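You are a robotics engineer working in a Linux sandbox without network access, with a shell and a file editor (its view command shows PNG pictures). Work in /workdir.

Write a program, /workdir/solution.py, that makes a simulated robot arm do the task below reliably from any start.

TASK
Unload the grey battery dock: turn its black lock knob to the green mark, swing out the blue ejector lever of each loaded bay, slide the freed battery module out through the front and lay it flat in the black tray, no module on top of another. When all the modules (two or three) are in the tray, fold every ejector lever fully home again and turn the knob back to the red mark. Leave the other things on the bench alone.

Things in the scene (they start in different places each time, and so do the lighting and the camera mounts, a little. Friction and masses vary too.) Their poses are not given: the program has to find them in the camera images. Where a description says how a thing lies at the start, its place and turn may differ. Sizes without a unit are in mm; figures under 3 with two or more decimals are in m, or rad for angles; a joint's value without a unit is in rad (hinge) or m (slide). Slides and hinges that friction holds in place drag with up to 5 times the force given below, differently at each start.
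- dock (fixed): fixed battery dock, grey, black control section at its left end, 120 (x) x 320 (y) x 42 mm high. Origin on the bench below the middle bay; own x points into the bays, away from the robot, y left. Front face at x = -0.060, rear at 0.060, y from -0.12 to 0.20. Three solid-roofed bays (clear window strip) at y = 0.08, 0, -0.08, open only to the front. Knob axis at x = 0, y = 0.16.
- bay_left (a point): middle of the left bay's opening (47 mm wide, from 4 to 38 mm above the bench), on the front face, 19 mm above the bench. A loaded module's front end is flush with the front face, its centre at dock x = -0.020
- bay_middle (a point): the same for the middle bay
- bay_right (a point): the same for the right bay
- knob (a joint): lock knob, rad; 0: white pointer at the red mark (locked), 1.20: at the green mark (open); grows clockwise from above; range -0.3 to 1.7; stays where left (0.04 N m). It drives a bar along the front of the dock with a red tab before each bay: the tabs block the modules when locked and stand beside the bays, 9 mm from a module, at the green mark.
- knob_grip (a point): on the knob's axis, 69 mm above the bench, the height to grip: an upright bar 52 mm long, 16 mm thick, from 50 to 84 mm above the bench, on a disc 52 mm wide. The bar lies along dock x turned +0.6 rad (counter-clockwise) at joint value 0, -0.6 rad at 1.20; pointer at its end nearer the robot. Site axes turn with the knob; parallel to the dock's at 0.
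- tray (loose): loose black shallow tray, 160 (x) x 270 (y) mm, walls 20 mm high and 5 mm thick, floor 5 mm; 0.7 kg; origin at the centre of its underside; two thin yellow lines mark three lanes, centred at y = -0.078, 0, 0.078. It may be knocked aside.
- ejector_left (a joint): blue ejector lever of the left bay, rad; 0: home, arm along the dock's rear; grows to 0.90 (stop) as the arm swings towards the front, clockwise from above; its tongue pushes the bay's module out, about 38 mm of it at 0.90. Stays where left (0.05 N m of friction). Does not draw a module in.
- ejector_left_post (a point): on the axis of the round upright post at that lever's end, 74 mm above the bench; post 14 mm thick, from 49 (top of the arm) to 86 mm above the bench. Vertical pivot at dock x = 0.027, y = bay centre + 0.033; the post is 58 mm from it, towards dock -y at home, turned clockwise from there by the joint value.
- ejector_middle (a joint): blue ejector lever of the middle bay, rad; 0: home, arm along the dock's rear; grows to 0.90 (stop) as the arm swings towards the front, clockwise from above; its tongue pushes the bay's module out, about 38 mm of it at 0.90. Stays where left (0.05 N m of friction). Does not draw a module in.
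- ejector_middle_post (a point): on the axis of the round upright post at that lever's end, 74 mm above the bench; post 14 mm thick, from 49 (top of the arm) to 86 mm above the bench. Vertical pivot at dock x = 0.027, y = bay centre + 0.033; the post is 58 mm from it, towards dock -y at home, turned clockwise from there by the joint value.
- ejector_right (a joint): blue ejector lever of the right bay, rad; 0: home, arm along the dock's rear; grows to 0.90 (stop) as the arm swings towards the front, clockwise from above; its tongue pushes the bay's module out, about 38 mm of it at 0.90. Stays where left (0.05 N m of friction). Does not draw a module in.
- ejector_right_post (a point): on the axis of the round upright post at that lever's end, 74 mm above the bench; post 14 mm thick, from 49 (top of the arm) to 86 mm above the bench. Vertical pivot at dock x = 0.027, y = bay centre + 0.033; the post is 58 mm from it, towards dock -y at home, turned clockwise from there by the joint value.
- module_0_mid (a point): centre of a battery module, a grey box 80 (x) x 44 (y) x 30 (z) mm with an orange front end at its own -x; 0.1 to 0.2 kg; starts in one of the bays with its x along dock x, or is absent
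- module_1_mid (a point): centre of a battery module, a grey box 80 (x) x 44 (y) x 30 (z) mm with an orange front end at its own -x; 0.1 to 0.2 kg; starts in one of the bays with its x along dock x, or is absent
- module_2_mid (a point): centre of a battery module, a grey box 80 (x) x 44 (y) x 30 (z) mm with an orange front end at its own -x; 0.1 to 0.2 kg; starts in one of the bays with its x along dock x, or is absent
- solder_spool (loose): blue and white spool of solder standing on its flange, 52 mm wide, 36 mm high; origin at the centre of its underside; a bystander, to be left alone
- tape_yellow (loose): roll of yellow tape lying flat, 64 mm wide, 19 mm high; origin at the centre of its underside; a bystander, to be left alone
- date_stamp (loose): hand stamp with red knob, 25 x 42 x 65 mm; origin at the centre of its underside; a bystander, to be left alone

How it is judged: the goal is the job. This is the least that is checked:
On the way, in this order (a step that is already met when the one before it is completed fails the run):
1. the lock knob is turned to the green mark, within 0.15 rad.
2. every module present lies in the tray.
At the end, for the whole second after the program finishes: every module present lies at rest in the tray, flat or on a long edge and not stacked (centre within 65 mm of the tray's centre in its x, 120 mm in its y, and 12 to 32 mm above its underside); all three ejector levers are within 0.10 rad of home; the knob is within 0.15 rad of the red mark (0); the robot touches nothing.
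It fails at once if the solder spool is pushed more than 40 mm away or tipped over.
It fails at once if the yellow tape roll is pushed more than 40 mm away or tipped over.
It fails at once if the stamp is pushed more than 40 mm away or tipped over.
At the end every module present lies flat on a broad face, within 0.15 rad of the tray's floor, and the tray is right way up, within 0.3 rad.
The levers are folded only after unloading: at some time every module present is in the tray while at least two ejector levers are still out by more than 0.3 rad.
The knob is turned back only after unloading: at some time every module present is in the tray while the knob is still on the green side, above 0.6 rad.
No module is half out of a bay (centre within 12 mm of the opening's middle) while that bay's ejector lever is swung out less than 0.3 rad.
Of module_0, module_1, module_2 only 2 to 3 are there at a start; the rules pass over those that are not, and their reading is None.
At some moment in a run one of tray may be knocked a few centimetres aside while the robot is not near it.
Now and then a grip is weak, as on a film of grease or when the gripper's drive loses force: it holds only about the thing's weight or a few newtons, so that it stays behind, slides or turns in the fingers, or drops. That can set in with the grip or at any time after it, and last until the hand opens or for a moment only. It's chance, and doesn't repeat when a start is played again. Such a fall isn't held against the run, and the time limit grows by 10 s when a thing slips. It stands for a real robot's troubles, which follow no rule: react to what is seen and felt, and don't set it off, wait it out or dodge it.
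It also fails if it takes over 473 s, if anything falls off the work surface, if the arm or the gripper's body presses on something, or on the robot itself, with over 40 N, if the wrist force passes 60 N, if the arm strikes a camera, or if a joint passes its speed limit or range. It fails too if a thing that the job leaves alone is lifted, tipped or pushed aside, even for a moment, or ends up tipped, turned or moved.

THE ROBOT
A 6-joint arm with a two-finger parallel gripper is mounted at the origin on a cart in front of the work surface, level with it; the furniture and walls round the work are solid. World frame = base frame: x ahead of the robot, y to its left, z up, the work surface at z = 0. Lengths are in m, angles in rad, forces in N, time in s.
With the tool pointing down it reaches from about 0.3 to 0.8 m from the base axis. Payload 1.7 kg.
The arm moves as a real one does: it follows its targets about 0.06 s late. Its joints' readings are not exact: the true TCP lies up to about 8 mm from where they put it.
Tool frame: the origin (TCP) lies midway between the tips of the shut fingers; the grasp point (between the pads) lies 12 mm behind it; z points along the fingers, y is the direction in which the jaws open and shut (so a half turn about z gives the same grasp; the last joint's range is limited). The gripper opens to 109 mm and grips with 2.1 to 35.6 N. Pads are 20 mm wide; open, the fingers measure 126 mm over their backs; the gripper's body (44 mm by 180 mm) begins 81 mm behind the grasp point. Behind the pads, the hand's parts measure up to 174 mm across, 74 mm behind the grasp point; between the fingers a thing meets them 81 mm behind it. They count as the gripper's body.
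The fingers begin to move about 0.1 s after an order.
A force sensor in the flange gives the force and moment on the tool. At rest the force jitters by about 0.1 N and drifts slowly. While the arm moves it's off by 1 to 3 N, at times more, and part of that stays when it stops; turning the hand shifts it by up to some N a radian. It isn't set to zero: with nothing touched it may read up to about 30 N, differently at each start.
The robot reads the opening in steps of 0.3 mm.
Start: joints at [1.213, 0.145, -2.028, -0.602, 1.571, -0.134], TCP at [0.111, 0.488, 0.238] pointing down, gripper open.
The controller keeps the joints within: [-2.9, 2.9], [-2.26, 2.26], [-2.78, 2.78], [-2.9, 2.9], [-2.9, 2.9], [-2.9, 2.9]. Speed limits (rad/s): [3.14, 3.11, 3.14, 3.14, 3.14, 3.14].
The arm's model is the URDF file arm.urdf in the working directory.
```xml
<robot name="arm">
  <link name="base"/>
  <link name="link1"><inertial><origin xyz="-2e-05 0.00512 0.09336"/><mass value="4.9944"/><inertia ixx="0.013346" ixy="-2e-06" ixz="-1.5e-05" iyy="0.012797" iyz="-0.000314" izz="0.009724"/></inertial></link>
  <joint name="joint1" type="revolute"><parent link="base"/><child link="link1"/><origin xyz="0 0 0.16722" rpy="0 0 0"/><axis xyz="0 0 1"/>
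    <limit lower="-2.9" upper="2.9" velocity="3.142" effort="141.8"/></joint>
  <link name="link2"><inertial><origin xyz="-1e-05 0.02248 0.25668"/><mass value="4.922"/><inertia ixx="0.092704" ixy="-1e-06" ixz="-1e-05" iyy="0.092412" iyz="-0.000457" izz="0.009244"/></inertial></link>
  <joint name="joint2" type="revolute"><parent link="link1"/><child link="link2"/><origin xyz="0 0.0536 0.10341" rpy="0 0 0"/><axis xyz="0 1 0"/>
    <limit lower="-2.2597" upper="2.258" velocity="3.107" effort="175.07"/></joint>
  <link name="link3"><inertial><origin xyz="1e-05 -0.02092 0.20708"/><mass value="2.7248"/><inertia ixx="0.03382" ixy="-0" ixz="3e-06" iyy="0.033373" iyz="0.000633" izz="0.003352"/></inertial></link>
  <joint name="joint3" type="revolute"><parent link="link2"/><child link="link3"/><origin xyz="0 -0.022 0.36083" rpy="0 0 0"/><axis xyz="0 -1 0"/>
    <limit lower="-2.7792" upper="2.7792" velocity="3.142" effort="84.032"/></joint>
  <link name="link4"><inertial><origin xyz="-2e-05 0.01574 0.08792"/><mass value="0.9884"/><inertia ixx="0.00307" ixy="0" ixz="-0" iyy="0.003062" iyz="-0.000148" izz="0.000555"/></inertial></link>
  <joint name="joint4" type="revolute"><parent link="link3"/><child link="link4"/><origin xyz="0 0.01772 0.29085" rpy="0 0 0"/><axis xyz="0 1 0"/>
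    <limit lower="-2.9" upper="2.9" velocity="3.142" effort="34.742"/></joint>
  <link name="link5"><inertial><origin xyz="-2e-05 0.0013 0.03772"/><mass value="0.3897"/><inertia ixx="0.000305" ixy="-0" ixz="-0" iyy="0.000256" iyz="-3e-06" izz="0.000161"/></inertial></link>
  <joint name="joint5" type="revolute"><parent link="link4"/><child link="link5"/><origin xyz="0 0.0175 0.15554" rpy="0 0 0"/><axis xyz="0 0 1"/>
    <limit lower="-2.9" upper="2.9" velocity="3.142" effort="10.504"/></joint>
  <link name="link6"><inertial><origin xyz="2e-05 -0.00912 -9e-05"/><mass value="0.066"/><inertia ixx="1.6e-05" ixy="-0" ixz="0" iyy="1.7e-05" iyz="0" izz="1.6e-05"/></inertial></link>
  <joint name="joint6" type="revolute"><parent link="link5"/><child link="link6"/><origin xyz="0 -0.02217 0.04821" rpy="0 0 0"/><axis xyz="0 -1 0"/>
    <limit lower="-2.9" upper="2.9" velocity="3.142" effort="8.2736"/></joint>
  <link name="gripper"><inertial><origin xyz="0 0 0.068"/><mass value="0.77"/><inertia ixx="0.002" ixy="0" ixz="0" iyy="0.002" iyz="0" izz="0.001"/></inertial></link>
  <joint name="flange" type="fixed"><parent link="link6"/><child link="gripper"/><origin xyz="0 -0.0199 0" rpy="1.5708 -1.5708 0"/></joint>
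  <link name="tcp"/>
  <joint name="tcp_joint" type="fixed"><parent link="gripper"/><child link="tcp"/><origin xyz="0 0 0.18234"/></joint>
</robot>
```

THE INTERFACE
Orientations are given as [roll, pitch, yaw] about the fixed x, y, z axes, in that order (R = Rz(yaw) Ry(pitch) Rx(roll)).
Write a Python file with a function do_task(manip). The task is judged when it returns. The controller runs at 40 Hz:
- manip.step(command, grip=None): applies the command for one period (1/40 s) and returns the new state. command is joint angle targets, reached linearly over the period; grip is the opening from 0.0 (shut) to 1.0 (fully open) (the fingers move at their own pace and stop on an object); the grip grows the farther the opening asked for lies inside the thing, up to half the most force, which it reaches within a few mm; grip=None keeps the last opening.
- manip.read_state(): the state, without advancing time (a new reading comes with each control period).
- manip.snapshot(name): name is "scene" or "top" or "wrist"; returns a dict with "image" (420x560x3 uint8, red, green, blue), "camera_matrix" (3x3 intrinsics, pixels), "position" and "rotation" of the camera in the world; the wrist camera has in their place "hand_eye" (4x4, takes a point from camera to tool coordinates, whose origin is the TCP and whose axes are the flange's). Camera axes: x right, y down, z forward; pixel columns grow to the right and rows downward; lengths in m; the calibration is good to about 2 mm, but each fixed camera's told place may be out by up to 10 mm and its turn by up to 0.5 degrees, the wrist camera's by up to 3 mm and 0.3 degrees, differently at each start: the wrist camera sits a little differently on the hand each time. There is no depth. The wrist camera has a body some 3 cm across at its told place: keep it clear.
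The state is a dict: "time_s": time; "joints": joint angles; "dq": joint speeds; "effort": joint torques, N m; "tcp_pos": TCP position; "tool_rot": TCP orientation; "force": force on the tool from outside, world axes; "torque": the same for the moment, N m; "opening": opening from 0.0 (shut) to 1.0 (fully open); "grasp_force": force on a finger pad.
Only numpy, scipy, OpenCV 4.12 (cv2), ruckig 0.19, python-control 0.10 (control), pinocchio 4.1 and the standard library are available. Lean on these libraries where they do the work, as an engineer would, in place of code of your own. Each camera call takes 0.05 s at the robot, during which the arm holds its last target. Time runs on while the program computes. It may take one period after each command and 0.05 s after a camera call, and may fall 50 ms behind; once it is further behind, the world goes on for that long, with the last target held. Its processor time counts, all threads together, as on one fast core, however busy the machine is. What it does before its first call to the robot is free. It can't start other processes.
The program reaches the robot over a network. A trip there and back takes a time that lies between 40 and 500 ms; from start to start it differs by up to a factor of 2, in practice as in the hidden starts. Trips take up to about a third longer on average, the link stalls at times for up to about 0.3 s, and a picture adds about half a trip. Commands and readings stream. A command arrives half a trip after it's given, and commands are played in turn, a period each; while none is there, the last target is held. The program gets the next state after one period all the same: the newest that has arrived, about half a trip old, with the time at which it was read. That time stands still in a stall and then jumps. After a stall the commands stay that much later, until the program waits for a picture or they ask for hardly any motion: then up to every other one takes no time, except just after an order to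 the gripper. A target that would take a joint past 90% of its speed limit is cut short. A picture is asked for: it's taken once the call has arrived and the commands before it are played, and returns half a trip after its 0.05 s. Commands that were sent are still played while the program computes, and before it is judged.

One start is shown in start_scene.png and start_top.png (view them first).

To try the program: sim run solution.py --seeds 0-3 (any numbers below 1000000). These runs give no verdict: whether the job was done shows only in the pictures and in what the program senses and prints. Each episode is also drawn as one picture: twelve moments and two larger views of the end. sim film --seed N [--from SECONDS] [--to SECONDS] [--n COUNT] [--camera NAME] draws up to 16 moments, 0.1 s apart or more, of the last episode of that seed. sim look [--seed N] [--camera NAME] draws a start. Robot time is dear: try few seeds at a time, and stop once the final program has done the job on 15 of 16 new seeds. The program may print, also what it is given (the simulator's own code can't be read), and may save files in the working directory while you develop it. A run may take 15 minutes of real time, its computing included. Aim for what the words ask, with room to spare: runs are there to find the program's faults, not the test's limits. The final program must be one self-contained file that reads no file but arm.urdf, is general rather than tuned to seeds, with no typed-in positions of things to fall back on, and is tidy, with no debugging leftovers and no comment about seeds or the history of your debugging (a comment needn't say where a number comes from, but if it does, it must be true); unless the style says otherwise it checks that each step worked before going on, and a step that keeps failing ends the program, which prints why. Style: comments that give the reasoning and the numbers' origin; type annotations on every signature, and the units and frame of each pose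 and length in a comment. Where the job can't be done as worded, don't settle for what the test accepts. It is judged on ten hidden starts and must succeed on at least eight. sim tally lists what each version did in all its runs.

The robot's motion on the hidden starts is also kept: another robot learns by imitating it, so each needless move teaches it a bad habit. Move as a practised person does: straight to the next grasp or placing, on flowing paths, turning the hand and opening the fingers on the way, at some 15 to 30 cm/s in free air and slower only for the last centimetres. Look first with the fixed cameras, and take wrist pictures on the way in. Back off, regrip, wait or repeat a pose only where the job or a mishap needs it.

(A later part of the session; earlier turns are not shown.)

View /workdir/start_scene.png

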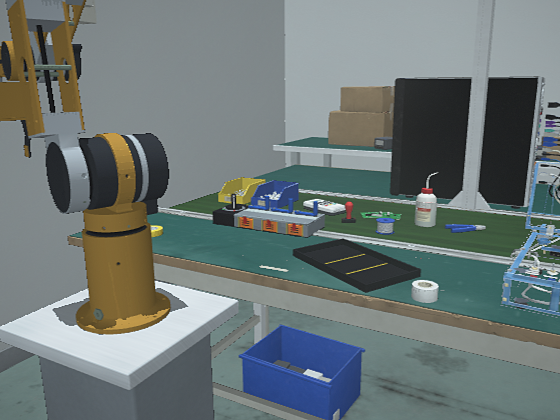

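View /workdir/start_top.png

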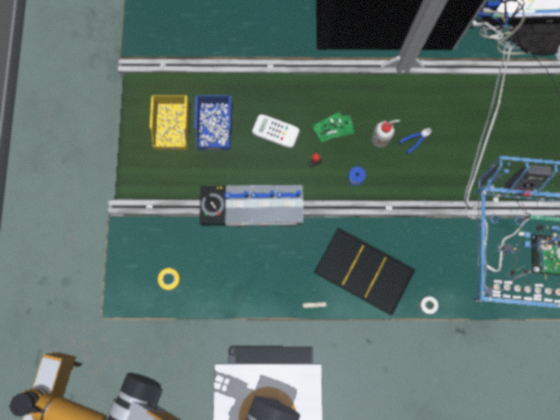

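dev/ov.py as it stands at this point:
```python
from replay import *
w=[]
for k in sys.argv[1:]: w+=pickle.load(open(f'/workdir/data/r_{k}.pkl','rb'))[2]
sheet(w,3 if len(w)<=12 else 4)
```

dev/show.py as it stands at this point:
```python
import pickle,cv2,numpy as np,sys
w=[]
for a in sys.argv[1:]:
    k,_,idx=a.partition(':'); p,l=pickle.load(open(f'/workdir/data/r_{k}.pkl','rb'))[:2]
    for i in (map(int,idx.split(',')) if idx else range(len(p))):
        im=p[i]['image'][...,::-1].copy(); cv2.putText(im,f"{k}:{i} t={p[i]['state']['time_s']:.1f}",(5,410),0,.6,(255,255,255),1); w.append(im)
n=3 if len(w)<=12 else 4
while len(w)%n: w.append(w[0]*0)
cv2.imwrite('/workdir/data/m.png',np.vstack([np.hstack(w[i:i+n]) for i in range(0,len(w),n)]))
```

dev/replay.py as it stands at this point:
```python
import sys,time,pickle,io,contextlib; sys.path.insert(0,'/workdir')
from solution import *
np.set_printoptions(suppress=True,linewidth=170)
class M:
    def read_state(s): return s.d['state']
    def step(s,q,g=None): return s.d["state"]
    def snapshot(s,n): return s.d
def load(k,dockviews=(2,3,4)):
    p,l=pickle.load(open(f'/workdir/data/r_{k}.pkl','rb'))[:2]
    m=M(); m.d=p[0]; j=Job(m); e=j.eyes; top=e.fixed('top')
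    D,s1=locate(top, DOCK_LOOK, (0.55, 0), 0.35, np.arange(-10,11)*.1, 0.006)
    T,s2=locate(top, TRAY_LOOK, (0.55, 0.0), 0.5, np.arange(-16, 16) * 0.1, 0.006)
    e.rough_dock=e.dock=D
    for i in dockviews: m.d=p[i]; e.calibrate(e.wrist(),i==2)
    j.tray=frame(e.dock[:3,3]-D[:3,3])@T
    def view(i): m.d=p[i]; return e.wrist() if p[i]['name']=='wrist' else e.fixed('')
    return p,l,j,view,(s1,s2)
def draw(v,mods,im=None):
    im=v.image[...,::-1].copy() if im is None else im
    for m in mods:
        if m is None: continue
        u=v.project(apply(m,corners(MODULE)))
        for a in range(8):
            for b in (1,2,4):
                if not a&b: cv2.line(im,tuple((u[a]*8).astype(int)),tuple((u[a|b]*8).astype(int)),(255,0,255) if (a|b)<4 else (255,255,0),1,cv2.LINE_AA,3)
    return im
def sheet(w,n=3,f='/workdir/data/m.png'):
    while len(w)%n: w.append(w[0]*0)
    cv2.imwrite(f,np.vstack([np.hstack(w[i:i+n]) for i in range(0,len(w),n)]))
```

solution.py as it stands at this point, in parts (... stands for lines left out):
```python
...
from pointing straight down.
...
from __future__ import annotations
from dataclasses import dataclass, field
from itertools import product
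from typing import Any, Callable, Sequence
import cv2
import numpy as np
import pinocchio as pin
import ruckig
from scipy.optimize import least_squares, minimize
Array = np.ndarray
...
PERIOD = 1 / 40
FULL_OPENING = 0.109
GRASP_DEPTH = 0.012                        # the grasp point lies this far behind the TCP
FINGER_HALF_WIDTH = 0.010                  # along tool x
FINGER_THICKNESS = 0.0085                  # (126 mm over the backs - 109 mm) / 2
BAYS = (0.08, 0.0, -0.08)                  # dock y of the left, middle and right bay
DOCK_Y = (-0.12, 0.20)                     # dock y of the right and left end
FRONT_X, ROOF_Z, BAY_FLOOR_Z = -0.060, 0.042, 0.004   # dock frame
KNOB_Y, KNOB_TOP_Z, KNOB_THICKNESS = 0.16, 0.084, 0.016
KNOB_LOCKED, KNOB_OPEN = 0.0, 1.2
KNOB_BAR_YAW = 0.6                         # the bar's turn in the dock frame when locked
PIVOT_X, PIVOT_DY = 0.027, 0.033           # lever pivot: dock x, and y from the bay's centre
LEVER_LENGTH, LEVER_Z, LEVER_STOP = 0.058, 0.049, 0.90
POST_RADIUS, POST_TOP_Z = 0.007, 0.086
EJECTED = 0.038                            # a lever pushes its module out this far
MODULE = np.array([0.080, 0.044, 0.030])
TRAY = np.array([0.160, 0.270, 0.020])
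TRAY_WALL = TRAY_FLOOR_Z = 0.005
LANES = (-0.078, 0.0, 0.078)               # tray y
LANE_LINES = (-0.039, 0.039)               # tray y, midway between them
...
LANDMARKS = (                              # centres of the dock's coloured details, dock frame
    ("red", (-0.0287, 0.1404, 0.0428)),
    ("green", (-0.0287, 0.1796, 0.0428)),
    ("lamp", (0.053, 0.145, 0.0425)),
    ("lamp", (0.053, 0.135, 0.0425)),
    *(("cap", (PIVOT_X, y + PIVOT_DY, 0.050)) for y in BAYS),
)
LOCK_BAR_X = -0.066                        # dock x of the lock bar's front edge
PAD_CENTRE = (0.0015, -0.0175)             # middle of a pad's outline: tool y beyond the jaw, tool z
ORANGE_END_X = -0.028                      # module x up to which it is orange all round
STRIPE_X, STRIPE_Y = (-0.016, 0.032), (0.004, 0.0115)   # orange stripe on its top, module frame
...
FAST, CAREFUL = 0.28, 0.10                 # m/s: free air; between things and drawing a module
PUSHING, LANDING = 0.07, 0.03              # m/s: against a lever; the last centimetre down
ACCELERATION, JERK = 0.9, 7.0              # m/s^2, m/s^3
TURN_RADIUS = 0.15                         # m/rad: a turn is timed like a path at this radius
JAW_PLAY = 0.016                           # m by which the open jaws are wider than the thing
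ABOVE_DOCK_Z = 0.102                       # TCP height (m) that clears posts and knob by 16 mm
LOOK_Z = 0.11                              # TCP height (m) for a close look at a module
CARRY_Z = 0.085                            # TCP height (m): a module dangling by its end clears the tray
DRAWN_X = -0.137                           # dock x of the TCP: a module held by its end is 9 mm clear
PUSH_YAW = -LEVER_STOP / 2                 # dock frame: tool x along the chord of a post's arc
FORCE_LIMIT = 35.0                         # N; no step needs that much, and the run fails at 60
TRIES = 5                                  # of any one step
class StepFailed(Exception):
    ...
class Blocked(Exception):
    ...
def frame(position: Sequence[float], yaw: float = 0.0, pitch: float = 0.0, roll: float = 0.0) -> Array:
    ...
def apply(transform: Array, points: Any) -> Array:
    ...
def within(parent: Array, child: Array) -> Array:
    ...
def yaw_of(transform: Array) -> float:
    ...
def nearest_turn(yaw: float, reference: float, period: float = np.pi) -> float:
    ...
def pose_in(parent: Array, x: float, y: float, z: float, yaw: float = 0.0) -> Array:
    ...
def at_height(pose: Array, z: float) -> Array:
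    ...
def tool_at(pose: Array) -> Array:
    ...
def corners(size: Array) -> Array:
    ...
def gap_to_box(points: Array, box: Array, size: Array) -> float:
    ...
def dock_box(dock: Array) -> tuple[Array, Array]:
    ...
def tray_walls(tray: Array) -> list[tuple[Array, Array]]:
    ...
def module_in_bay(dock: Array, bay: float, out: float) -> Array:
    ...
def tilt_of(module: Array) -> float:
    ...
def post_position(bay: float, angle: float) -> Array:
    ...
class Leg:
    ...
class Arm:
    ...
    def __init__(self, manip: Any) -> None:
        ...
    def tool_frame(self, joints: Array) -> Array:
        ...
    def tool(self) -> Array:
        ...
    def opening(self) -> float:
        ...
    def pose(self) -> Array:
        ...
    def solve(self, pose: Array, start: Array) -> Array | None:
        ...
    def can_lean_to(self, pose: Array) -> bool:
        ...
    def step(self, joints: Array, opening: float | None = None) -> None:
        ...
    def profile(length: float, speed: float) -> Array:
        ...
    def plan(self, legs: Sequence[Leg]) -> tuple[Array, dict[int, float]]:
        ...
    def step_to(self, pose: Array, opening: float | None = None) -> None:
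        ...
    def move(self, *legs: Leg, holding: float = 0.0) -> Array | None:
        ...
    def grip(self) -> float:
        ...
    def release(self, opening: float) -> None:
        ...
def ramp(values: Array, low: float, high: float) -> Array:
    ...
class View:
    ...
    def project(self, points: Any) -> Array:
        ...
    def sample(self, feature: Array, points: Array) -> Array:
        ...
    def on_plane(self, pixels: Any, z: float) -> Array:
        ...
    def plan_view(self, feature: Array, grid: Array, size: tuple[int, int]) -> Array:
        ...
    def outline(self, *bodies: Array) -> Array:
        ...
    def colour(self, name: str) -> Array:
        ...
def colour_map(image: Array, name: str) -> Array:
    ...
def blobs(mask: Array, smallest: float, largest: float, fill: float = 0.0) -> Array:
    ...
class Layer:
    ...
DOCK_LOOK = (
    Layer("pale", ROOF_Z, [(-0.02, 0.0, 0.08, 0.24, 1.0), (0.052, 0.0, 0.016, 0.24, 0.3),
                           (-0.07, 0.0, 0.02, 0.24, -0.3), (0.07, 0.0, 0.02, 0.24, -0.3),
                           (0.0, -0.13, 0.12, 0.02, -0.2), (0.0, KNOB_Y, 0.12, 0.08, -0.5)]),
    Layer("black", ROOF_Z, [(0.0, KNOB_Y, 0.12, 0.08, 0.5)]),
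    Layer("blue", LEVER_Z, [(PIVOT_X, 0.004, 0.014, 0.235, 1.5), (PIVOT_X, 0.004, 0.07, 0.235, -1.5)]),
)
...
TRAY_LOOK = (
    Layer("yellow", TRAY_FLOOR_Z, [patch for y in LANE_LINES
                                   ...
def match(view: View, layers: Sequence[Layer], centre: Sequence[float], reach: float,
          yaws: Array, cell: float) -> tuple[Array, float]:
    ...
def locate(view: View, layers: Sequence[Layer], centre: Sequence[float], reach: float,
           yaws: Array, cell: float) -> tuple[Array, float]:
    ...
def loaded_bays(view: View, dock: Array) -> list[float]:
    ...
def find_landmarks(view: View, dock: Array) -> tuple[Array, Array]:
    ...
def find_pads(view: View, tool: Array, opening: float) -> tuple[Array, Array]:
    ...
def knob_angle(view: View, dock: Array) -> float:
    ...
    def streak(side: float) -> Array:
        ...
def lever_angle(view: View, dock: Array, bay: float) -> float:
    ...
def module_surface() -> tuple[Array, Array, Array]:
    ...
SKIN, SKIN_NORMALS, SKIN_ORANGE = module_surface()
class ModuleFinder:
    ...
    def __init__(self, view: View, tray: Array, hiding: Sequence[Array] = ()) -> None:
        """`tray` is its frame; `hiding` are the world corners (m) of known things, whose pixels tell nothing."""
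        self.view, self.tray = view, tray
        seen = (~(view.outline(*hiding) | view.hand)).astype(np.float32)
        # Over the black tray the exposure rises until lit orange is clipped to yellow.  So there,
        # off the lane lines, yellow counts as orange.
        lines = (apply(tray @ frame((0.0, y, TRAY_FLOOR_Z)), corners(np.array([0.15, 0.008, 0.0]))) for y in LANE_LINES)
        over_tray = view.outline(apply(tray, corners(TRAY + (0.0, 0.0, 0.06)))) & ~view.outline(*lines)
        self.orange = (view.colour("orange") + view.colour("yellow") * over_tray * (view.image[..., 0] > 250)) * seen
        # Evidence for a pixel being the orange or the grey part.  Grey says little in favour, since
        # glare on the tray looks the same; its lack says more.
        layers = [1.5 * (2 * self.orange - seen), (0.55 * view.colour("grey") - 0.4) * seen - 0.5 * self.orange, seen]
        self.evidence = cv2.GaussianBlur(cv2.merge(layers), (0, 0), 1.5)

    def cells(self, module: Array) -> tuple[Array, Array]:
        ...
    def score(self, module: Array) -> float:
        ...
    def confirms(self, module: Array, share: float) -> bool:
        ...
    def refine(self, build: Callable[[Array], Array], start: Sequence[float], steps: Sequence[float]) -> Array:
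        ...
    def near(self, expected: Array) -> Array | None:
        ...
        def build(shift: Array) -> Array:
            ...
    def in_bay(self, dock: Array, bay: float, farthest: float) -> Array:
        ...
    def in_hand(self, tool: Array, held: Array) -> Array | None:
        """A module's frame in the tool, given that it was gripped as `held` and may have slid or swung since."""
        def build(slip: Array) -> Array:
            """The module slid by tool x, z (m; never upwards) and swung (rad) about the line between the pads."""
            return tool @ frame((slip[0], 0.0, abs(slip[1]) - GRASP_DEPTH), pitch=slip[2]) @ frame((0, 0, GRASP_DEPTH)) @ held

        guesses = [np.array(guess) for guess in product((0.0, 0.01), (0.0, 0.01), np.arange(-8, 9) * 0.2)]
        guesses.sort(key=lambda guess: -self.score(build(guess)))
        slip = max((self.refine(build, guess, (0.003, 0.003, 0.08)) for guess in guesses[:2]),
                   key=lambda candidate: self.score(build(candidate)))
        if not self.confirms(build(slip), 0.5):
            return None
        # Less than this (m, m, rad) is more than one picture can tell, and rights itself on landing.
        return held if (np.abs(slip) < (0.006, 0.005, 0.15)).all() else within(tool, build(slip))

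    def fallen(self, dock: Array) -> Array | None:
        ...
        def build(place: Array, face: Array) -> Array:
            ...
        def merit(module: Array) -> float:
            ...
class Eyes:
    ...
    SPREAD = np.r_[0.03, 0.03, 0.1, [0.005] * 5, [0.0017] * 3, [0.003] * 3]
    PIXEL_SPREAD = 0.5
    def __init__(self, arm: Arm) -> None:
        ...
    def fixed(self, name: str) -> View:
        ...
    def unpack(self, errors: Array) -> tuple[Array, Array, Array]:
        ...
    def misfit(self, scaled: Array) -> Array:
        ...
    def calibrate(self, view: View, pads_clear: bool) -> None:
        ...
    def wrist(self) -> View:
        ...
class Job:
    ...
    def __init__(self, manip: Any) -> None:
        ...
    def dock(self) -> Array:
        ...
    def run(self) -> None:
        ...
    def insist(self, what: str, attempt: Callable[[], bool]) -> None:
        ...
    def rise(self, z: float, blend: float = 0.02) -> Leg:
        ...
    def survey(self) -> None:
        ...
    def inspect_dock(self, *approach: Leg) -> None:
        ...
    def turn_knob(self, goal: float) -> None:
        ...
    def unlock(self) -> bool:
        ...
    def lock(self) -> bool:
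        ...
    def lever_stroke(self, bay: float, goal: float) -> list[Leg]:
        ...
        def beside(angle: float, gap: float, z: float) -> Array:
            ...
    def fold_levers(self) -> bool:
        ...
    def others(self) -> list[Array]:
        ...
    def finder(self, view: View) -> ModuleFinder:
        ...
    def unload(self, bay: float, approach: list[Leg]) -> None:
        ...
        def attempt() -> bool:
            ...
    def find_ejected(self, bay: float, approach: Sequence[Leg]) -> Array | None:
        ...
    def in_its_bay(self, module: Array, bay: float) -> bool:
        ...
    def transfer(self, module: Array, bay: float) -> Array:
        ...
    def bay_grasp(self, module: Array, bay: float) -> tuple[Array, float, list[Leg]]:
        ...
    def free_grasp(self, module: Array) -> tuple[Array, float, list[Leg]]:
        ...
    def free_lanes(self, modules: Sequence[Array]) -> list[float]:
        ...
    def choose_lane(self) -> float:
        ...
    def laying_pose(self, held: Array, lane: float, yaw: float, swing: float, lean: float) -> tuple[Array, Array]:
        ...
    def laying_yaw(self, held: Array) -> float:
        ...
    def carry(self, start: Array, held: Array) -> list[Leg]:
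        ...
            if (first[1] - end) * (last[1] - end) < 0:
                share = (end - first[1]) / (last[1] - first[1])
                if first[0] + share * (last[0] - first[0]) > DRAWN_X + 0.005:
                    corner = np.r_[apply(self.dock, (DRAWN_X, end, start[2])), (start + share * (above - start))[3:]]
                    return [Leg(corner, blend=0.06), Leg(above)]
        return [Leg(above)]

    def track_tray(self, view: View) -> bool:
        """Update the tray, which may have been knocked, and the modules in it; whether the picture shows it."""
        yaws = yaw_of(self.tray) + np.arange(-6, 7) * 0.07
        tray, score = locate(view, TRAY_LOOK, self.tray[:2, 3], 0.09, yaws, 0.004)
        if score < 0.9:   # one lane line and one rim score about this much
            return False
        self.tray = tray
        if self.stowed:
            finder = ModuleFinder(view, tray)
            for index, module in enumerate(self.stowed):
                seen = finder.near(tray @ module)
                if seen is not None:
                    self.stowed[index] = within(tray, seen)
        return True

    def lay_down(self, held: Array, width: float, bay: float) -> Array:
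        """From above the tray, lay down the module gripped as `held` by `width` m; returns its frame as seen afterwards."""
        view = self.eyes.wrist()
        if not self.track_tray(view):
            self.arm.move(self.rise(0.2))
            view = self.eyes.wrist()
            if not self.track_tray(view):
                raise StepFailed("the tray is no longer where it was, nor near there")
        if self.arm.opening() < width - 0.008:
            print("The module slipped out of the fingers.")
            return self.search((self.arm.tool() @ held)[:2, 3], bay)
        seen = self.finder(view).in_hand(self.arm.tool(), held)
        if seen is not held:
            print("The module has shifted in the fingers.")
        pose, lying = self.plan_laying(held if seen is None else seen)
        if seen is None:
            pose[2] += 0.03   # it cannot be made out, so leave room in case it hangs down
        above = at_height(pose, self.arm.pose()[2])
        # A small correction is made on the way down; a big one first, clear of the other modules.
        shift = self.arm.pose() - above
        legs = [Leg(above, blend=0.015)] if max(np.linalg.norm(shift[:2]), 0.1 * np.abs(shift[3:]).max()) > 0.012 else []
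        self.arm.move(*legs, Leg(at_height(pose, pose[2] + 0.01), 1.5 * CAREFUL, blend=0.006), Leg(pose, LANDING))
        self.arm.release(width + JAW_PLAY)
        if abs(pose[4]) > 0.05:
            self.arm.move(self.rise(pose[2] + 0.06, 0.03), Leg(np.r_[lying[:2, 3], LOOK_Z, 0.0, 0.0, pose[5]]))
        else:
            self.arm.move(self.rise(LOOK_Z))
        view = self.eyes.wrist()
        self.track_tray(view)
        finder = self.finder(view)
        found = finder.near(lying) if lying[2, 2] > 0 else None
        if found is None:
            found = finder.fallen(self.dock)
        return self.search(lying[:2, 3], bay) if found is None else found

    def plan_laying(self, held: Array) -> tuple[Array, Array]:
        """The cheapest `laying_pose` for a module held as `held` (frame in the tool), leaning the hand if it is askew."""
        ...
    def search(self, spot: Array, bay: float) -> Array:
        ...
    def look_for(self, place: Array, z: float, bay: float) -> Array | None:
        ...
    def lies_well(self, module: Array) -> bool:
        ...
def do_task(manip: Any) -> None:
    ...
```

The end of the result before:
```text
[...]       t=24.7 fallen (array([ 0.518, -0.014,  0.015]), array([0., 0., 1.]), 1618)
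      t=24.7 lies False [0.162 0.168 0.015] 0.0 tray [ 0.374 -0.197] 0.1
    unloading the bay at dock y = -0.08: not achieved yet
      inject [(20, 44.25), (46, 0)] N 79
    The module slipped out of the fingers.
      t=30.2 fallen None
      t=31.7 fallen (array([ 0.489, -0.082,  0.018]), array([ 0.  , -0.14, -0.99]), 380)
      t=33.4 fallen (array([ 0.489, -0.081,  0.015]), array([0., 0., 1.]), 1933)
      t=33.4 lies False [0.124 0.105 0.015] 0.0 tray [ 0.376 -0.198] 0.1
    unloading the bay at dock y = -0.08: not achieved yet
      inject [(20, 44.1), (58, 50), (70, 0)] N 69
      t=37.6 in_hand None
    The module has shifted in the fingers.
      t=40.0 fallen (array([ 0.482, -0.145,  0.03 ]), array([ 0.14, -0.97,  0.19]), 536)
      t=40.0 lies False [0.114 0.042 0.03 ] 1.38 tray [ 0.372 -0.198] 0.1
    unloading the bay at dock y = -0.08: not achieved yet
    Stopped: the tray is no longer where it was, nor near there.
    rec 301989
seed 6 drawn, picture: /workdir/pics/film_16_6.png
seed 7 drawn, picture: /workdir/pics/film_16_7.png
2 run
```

```bash
cd /workdir; python3 dev/ov.py 286372 301989; cp data/m.png data/z.png; python3 - <<'E'
import pickle
p=pickle.load(open('/workdir/data/r_301989.pkl','rb'))[0]; print(len(p))
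E
python3 dev/show.py 301989:0,4,5,10,11,12,13,14 286372:6
```

View /workdir/data/z.png

View /workdir/data/m.png

```text
14
Traceback (most recent call last):
  File "/workdir/dev/show.py", line 6, in <module>
    im=p[i]['image'][...,::-1].copy(); cv2.putText(im,f"{k}:{i} t={p[i]['state']['time_s']:.1f}",(5,410),0,.6,(255,255,255),1); w.append(im)
       ~^^^
IndexError: list index out of range
```

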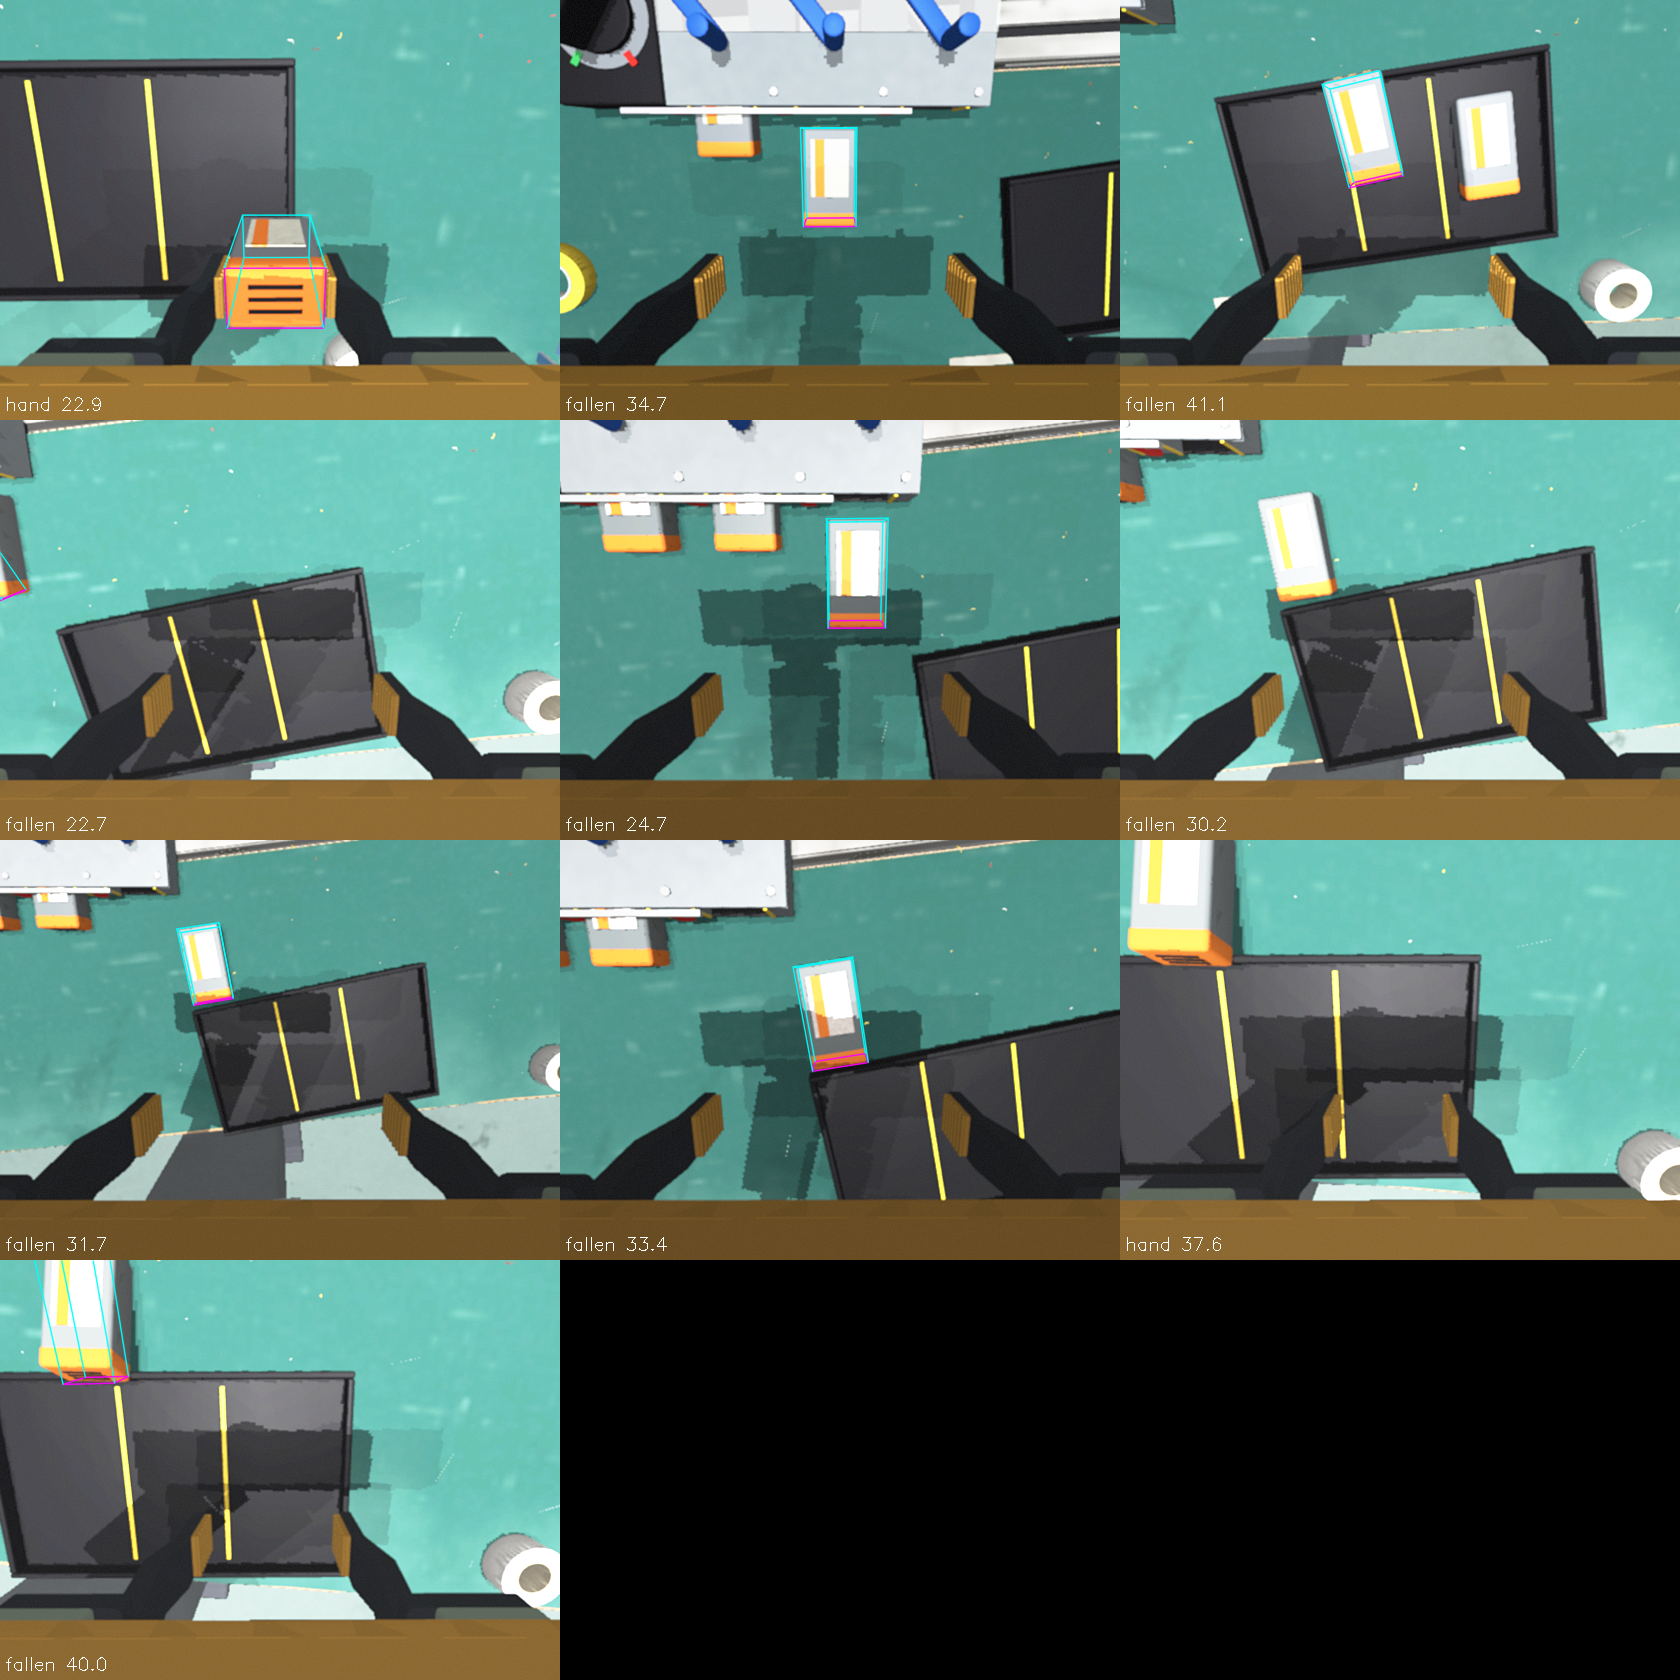

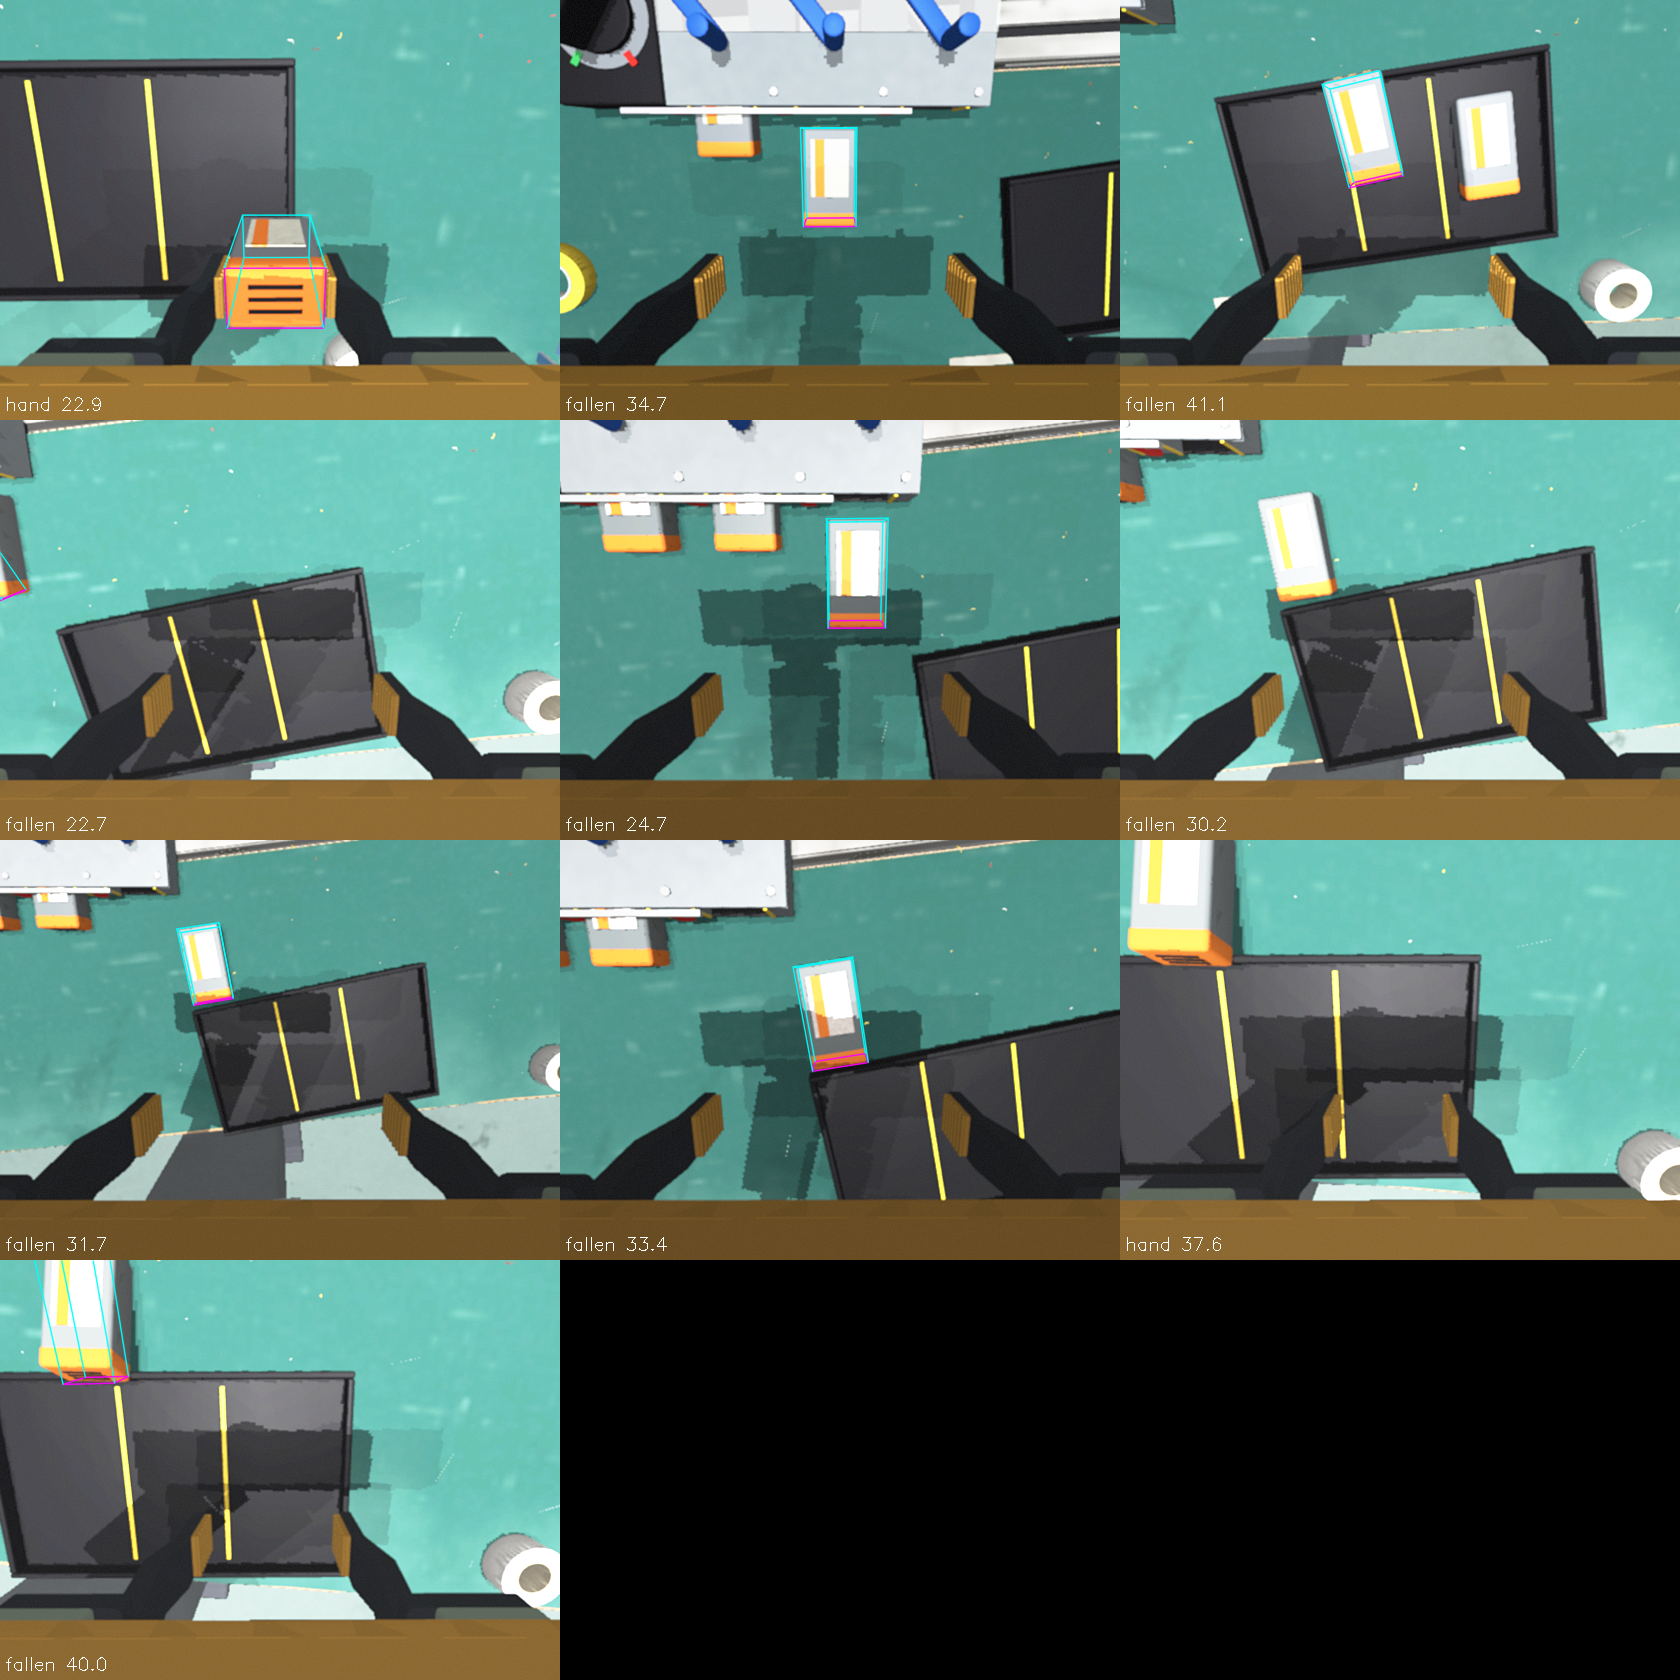

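```bash
cd /workdir; cat > dev/t6.py <<'E'
from replay import *
p,l,j,view,sc=load('301989'); w=[]
for i in range(5,14):
    v=view(i); T,s=locate(v,TRAY_LOOK,j.tray[:2,3],.09,yaw_of(j.tray)+np.arange(-6,7)*.07,.004); print(i,s,T[:2,3],yaw_of(T))
    if i>=12: w.append(v.image[...,::-1])
w.append(view(0).image[...,::-1]); sheet(w)
E
python3 dev/t6.py
```

View /workdir/data/m.png

```text
5 2.0281426906585693 [ 0.37288217 -0.19686738] 0.09999999999999995
6 0.9010059833526611 [ 0.38097532 -0.19739538] 0.09999999999999995
7 2.102325201034546 [ 0.37288217 -0.19686738] 0.09999999999999995
8 2.190319538116455 [ 0.37447507 -0.19938761] 0.09999999999999995
9 1.4061458110809326 [ 0.3769953  -0.19779471] 0.09999999999999995
10 1.4523334503173828 [ 0.37301528 -0.19819405] 0.09999999999999995
11 1.7760523557662964 [ 0.37301528 -0.19819405] 0.09999999999999995
12 0.40007469058036804 [ 0.37434196 -0.19806094] 0.09999999999999995
13 0.46655091643333435 [ 0.37688542 -0.19646592] 0.08249999999999996
```

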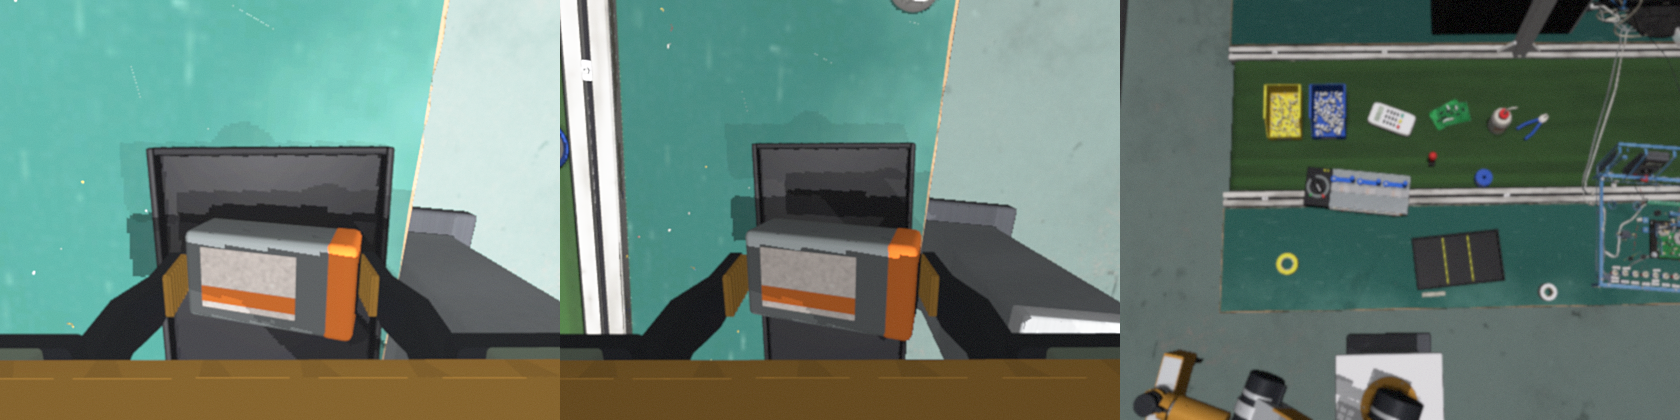

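```bash
cd /workdir; python3 - <<'E'
s=open('solution.py').read()
def rep(a,b,n=1):
    global s
    assert s.count(a)==n,a
    s=s.replace(a,b)
rep('''        # Over the black tray the exposure rises until lit orange is clipped to yellow.  So there,
        # off the lane lines, yellow counts as orange.
''','''        # With the black tray in view the exposure rises until lit orange is clipped to yellow.  So
        # within 15 cm of the tray, off its lane lines, clipped yellow counts as orange.
''')
rep('''        over_tray = view.outline(apply(tray, corners(TRAY + (0.0, 0.0, 0.06)))) &''','''        near_tray = view.outline(apply(tray, corners(TRAY + (0.3, 0.3, 0.0)))) &''')
rep("* over_tray *","* near_tray *")
rep("# Less than this (m, m, rad) is more than one picture can tell, and rights itself on landing.","# One picture cannot tell a smaller shift (m, m, rad) for sure, and it rights itself on landing.")
rep('''        fits = []
''','''        spots = spots[np.linalg.norm(self.view.on_plane(spots, 0.0)[:, :2], axis=1) > 0.25]   # not the arm's own base
        fits = []
''')
rep('''    def track_tray(self, view: View) -> bool:
        """Update the tray, which may have been knocked, and the modules in it; whether the picture shows it."""''','''    def track_tray(self, view: View) -> None:
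        """Update the tray, which may have been knocked, and the modules in it, if the picture shows enough of it."""''')
rep('''        if score < 0.9:   # one lane line and one rim score about this much
            return False
''','''        if score < 1.0:   # seen past a module in the hand it scores about 1.4
            return
''')
rep('''                    self.stowed[index] = within(tray, seen)
        return True
''','''                    self.stowed[index] = within(tray, seen)
''')
rep('''        if not self.track_tray(view):
            self.arm.move(self.rise(0.2))
            view = self.eyes.wrist()
            if not self.track_tray(view):
                raise StepFailed("the tray is no longer where it was, nor near there")
''','''        self.track_tray(view)
''')
rep('''        found = finder.near(lying) if lying[2, 2] > 0 else None
        if found is None:
            found = finder.fallen(self.dock)
        return self.search(lying[:2, 3], bay) if found is None else found
''','''        found = finder.near(lying) if lying[2, 2] > 0 else None
        if found is None:
            found = finder.fallen(self.dock)
        if found is not None and np.linalg.norm(found[:2, 3] - lying[:2, 3]) < 0.04:
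            return found
        return self.search((lying if found is None else found)[:2, 3], bay)
''')
open('solution.py','w').write(s)
E
cat > dev/inj2.py <<'E'

# dev only: stand a laid module on its end or long edge
_ld=Job.lay_down; _c=[0]
def _ld2(s,held,width,bay):
    m=_ld(s,held,width,bay); _c[0]+=1; ax=STAND.get(_c[0])
    if ax is None: return m
    arm=s.arm; best=None
    for turn in (0,np.pi,-np.pi):
      for a,b in ((-.6,.85),(.6,-.85),(-.4,1.0),(.4,-1.0)):
        yaw=nearest_turn(yaw_of(m)+(np.pi/2 if ax==0 else 0),0)+turn
        g=np.r_[m[:2,3],0.016,0,a,yaw]; h=within(tool_at(g),m); e=np.r_[g[:3],0,b,yaw]
        e[2]+=0.007-apply(tool_at(e)@h,corners(MODULE))[:,2].min()
        if best is None and arm.can_lean_to(g) and arm.can_lean_to(e): best=g,e
    g,e=best; print("  stand",ax,g.round(2),e.round(2)); w=MODULE[ax]
    arm.move(Leg(at_height(g,.1),opening=w+.016),Leg(g,.06)); arm.grip(); arm.move(Leg(at_height(g,.09)),Leg(at_height(e,.09)),Leg(e,.04)); arm.release(w+.016); arm.move(Leg(at_height(e,.15)))
    return s.search(m[:2,3],bay)
Job.lay_down=_ld2
E
(cat solution.py dev/rec.py; echo "STAND={1:0,3:1}"; cat dev/inj2.py) > dev/iC.py; sim run dev/iC.py --seeds 8-9
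mk(){ (cat solution.py dev/rec.py; echo "SCEN=$2"; cat dev/inj.py) > dev/$1.py; }
mk iB '{1:[(20,44.05),(55,50),(58,0)],2:[(.55,48),(.6,0)],4:[(20,44.05),(72,50),(75,0)]}'; sim run dev/iB.py --seeds 7,10
```

```text
seed 8: ran (78.94 s, 1.24 s of it while the program computed)
  peaks (forces smoothed over 0.04 s; joint_speed as a share of its limit): {'wrist_N': 15.76, 'joint_speed': 0.91}
  printed:
      stand 0 [ 0.42 -0.3   0.02  0.   -0.4  -1.08] [ 0.42 -0.3   0.03  0.    1.   -1.08]
      t=32.1 fallen (array([ 0.425, -0.305,  0.027]), array([0., 1., 0.]), 1233)
      t=32.1 lies False [-0.001 -0.005  0.027] 1.57 tray [ 0.423 -0.301] 0.47
    unloading the bay at dock y = -0.08: not achieved yet
      t=39.4 fallen (array([ 0.421, -0.3  ,  0.02 ]), array([ 0.,  0., -1.]), 2078)
      t=39.4 lies True [-0.002 -0.     0.02 ] 0.0 tray [ 0.422 -0.299] 0.47
      stand 1 [ 0.4  -0.21  0.02  0.   -0.6   0.49] [ 0.4  -0.21  0.05  0.    0.85  0.49]
      t=58.9 fallen (array([ 0.408, -0.202,  0.045]), array([-1.,  0.,  0.]), 3879)
      t=58.9 lies False [0.01  0.081 0.045] 1.57 tray [ 0.436 -0.279] 0.47
    unloading the bay at dock y = +0.08: not achieved yet
      t=65.6 lies True [0.009 0.079 0.02 ] 0.0 tray [ 0.434 -0.278] 0.47
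      levers [0.013 0.02  0.01 ] knob -0.007 err [1, 6, -6, -5, 3, -2, -1, 0, 0, 1, 0, 2, 1, -1]
    Done: 2 modules in the tray, levers home, dock locked.
    rec 279144
seed 9: ran (96.15 s, 1.51 s of it while the program computed)
  peaks (forces smoothed over 0.04 s; joint_speed as a share of its limit): {'wrist_N': 20.43, 'joint_speed': 0.91}
  printed:
      stand 0 [ 0.46 -0.34  0.02  0.   -0.4  -1.24] [ 0.46 -0.34  0.03  0.    1.   -1.24]
      t=35.6 fallen (array([ 0.459, -0.356,  0.027]), array([ 0., -1., -0.]), 1179)
      t=35.6 lies False [-0.002 -0.088  0.027] 1.57 tray [ 0.432 -0.272] 0.34
    unloading the bay at dock y = -0.08: not achieved yet
      t=43.3 fallen (array([ 0.459, -0.349,  0.02 ]), array([ 0.,  0., -1.]), 2187)
      t=43.3 lies True [ 0.    -0.082  0.02 ] 0.0 tray [ 0.433 -0.271] 0.33
      stand 1 [ 0.43 -0.27  0.02  0.   -0.6   0.34] [ 0.43 -0.27  0.05  0.    0.85  0.34]
      t=62.5 fallen (array([ 0.443, -0.266,  0.045]), array([-1.,  0.,  0.]), 3108)
      t=62.5 lies False [0.038 0.015 0.045] 1.57 tray [ 0.412 -0.293] 0.34
    unloading the bay at dock y = +0.00: not achieved yet
      t=69.7 lies True [0.008 0.001 0.02 ] 0.0 tray [ 0.409 -0.293] 0.34
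      t=80.2 lies True [0.001 0.077 0.02 ] 0.0 tray [ 0.409 -0.291] 0.34
      levers [0.01  0.01  0.013] knob 0.003 err [-12, -1, -10, -6, 3, -1, -4, 1, 0, -1, 0, 2, -1, 0]
    Done: 3 modules in the tray, levers home, dock locked.
    rec 280494
seed 8 drawn, picture: /workdir/pics/film_18_8.png
seed 9 drawn, picture: /workdir/pics/film_18_9.png
2 run
seed 7: ran (71.03 s, 1.23 s of it while the program computed)
  peaks (forces smoothed over 0.04 s; joint_speed as a share of its limit): {'wrist_N': 22.16, 'joint_speed': 0.9}
  printed:
      inject [(20, 44.05), (55, 50), (58, 0)] N 104
    The module slipped out of the fingers.
      t=22.3 fallen (array([ 0.492, -0.057,  0.015]), array([0., 0., 1.]), 1863)
      t=22.3 lies False [0.127 0.129 0.015] 0.0 tray [ 0.378 -0.198] 0.1
    unloading the bay at dock y = -0.08: not achieved yet
      inject [(0.55, 48), (0.6, 0)] N 72
    The module slipped out of the fingers.
      t=27.8 fallen (array([ 0.424, -0.162,  0.02 ]), array([0., 0., 1.]), 1613)
      t=27.8 lies False [0.055 0.03  0.02 ] 0.0 tray [ 0.372 -0.197] 0.1
    unloading the bay at dock y = -0.08: not achieved yet
      t=31.8 in_hand (array([ 0.0126, -0.    , -0.0084]), -0.12, np.float64(1.27))
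    The module has shifted in the fingers.
      t=34.7 fallen (array([ 0.391, -0.278,  0.02 ]), array([0., 0., 1.]), 2529)
      t=34.7 lies True [ 0.009 -0.082  0.02 ] 0.0 tray [ 0.374 -0.198] 0.1
      inject [(20, 44.05), (72, 50), (75, 0)] N 106
      t=42.0 in_hand (array([-0.0096,  0.    ,  0.0167]), 2.02, np.float64(-0.75))
    The module has shifted in the fingers.
      t=45.6 fallen (array([ 0.359, -0.199,  0.02 ]), array([ 0.,  0., -1.]), 2054)
      t=45.6 lies True [-0.016  0.     0.02 ] 0.0 tray [ 0.375 -0.198] 0.1
      t=55.7 lies True [0.001 0.077 0.02 ] 0.0 tray [ 0.372 -0.197] 0.1
      levers [0.01  0.005 0.035] knob 0.013 err [-3, -1, -3, -3, 7, -3, -1, 1, -1, 0, 0, 0, 1, 1]
    Done: 3 modules in the tray, levers home, dock locked.
    rec 301989
seed 10: ran (55.52 s, 0.97 s of it while the program computed)
  peaks (forces smoothed over 0.04 s; joint_speed as a share of its limit): {'wrist_N': 16.83, 'joint_speed': 0.9}
  printed:
      inject [(20, 44.05), (55, 50), (58, 0)] N 91
    The module slipped out of the fingers.
      t=20.4 fallen (array([ 0.434, -0.147,  0.02 ]), array([0., 0., 1.]), 1545)
      t=20.4 lies False [0.041 0.082 0.02 ] 0.0 tray [ 0.432 -0.239] 0.44
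    unloading the bay at dock y = -0.08: not achieved yet
      inject [(0.55, 48), (0.6, 0)] N 51
    The module slipped out of the fingers.
      t=25.8 fallen (array([ 0.437, -0.182,  0.02 ]), array([0., 0., 1.]), 2067)
      t=25.8 lies False [0.031 0.048 0.02 ] 0.0 tray [ 0.429 -0.238] 0.44
    unloading the bay at dock y = -0.08: not achieved yet
      t=32.3 lies True [0.002 0.001 0.02 ] 0.0 tray [ 0.429 -0.24 ] 0.44
      inject [(20, 44.05), (72, 50), (75, 0)] N 96
      t=38.9 in_hand (array([-0.0074,  0.    ,  0.0304]), 1.67, np.float64(-0.86))
    The module has shifted in the fingers.
      t=42.4 fallen (array([ 0.394, -0.168,  0.02 ]), array([ 0.,  0., -1.]), 2460)
      t=42.4 lies True [-0.004  0.08   0.02 ] 0.0 tray [ 0.432 -0.239] 0.44
      levers [-0.002  0.018  0.018] knob -0.042 err [1, -2, 16, -4, 4, -1, 4, 0, 1, 1, -2, -1, 0, 0]
    Done: 2 modules in the tray, levers home, dock locked.
    rec 293276
seed 7 drawn, picture: /workdir/pics/film_20_7.png
seed 10 drawn, picture: /workdir/pics/film_20_10.png
2 run
```

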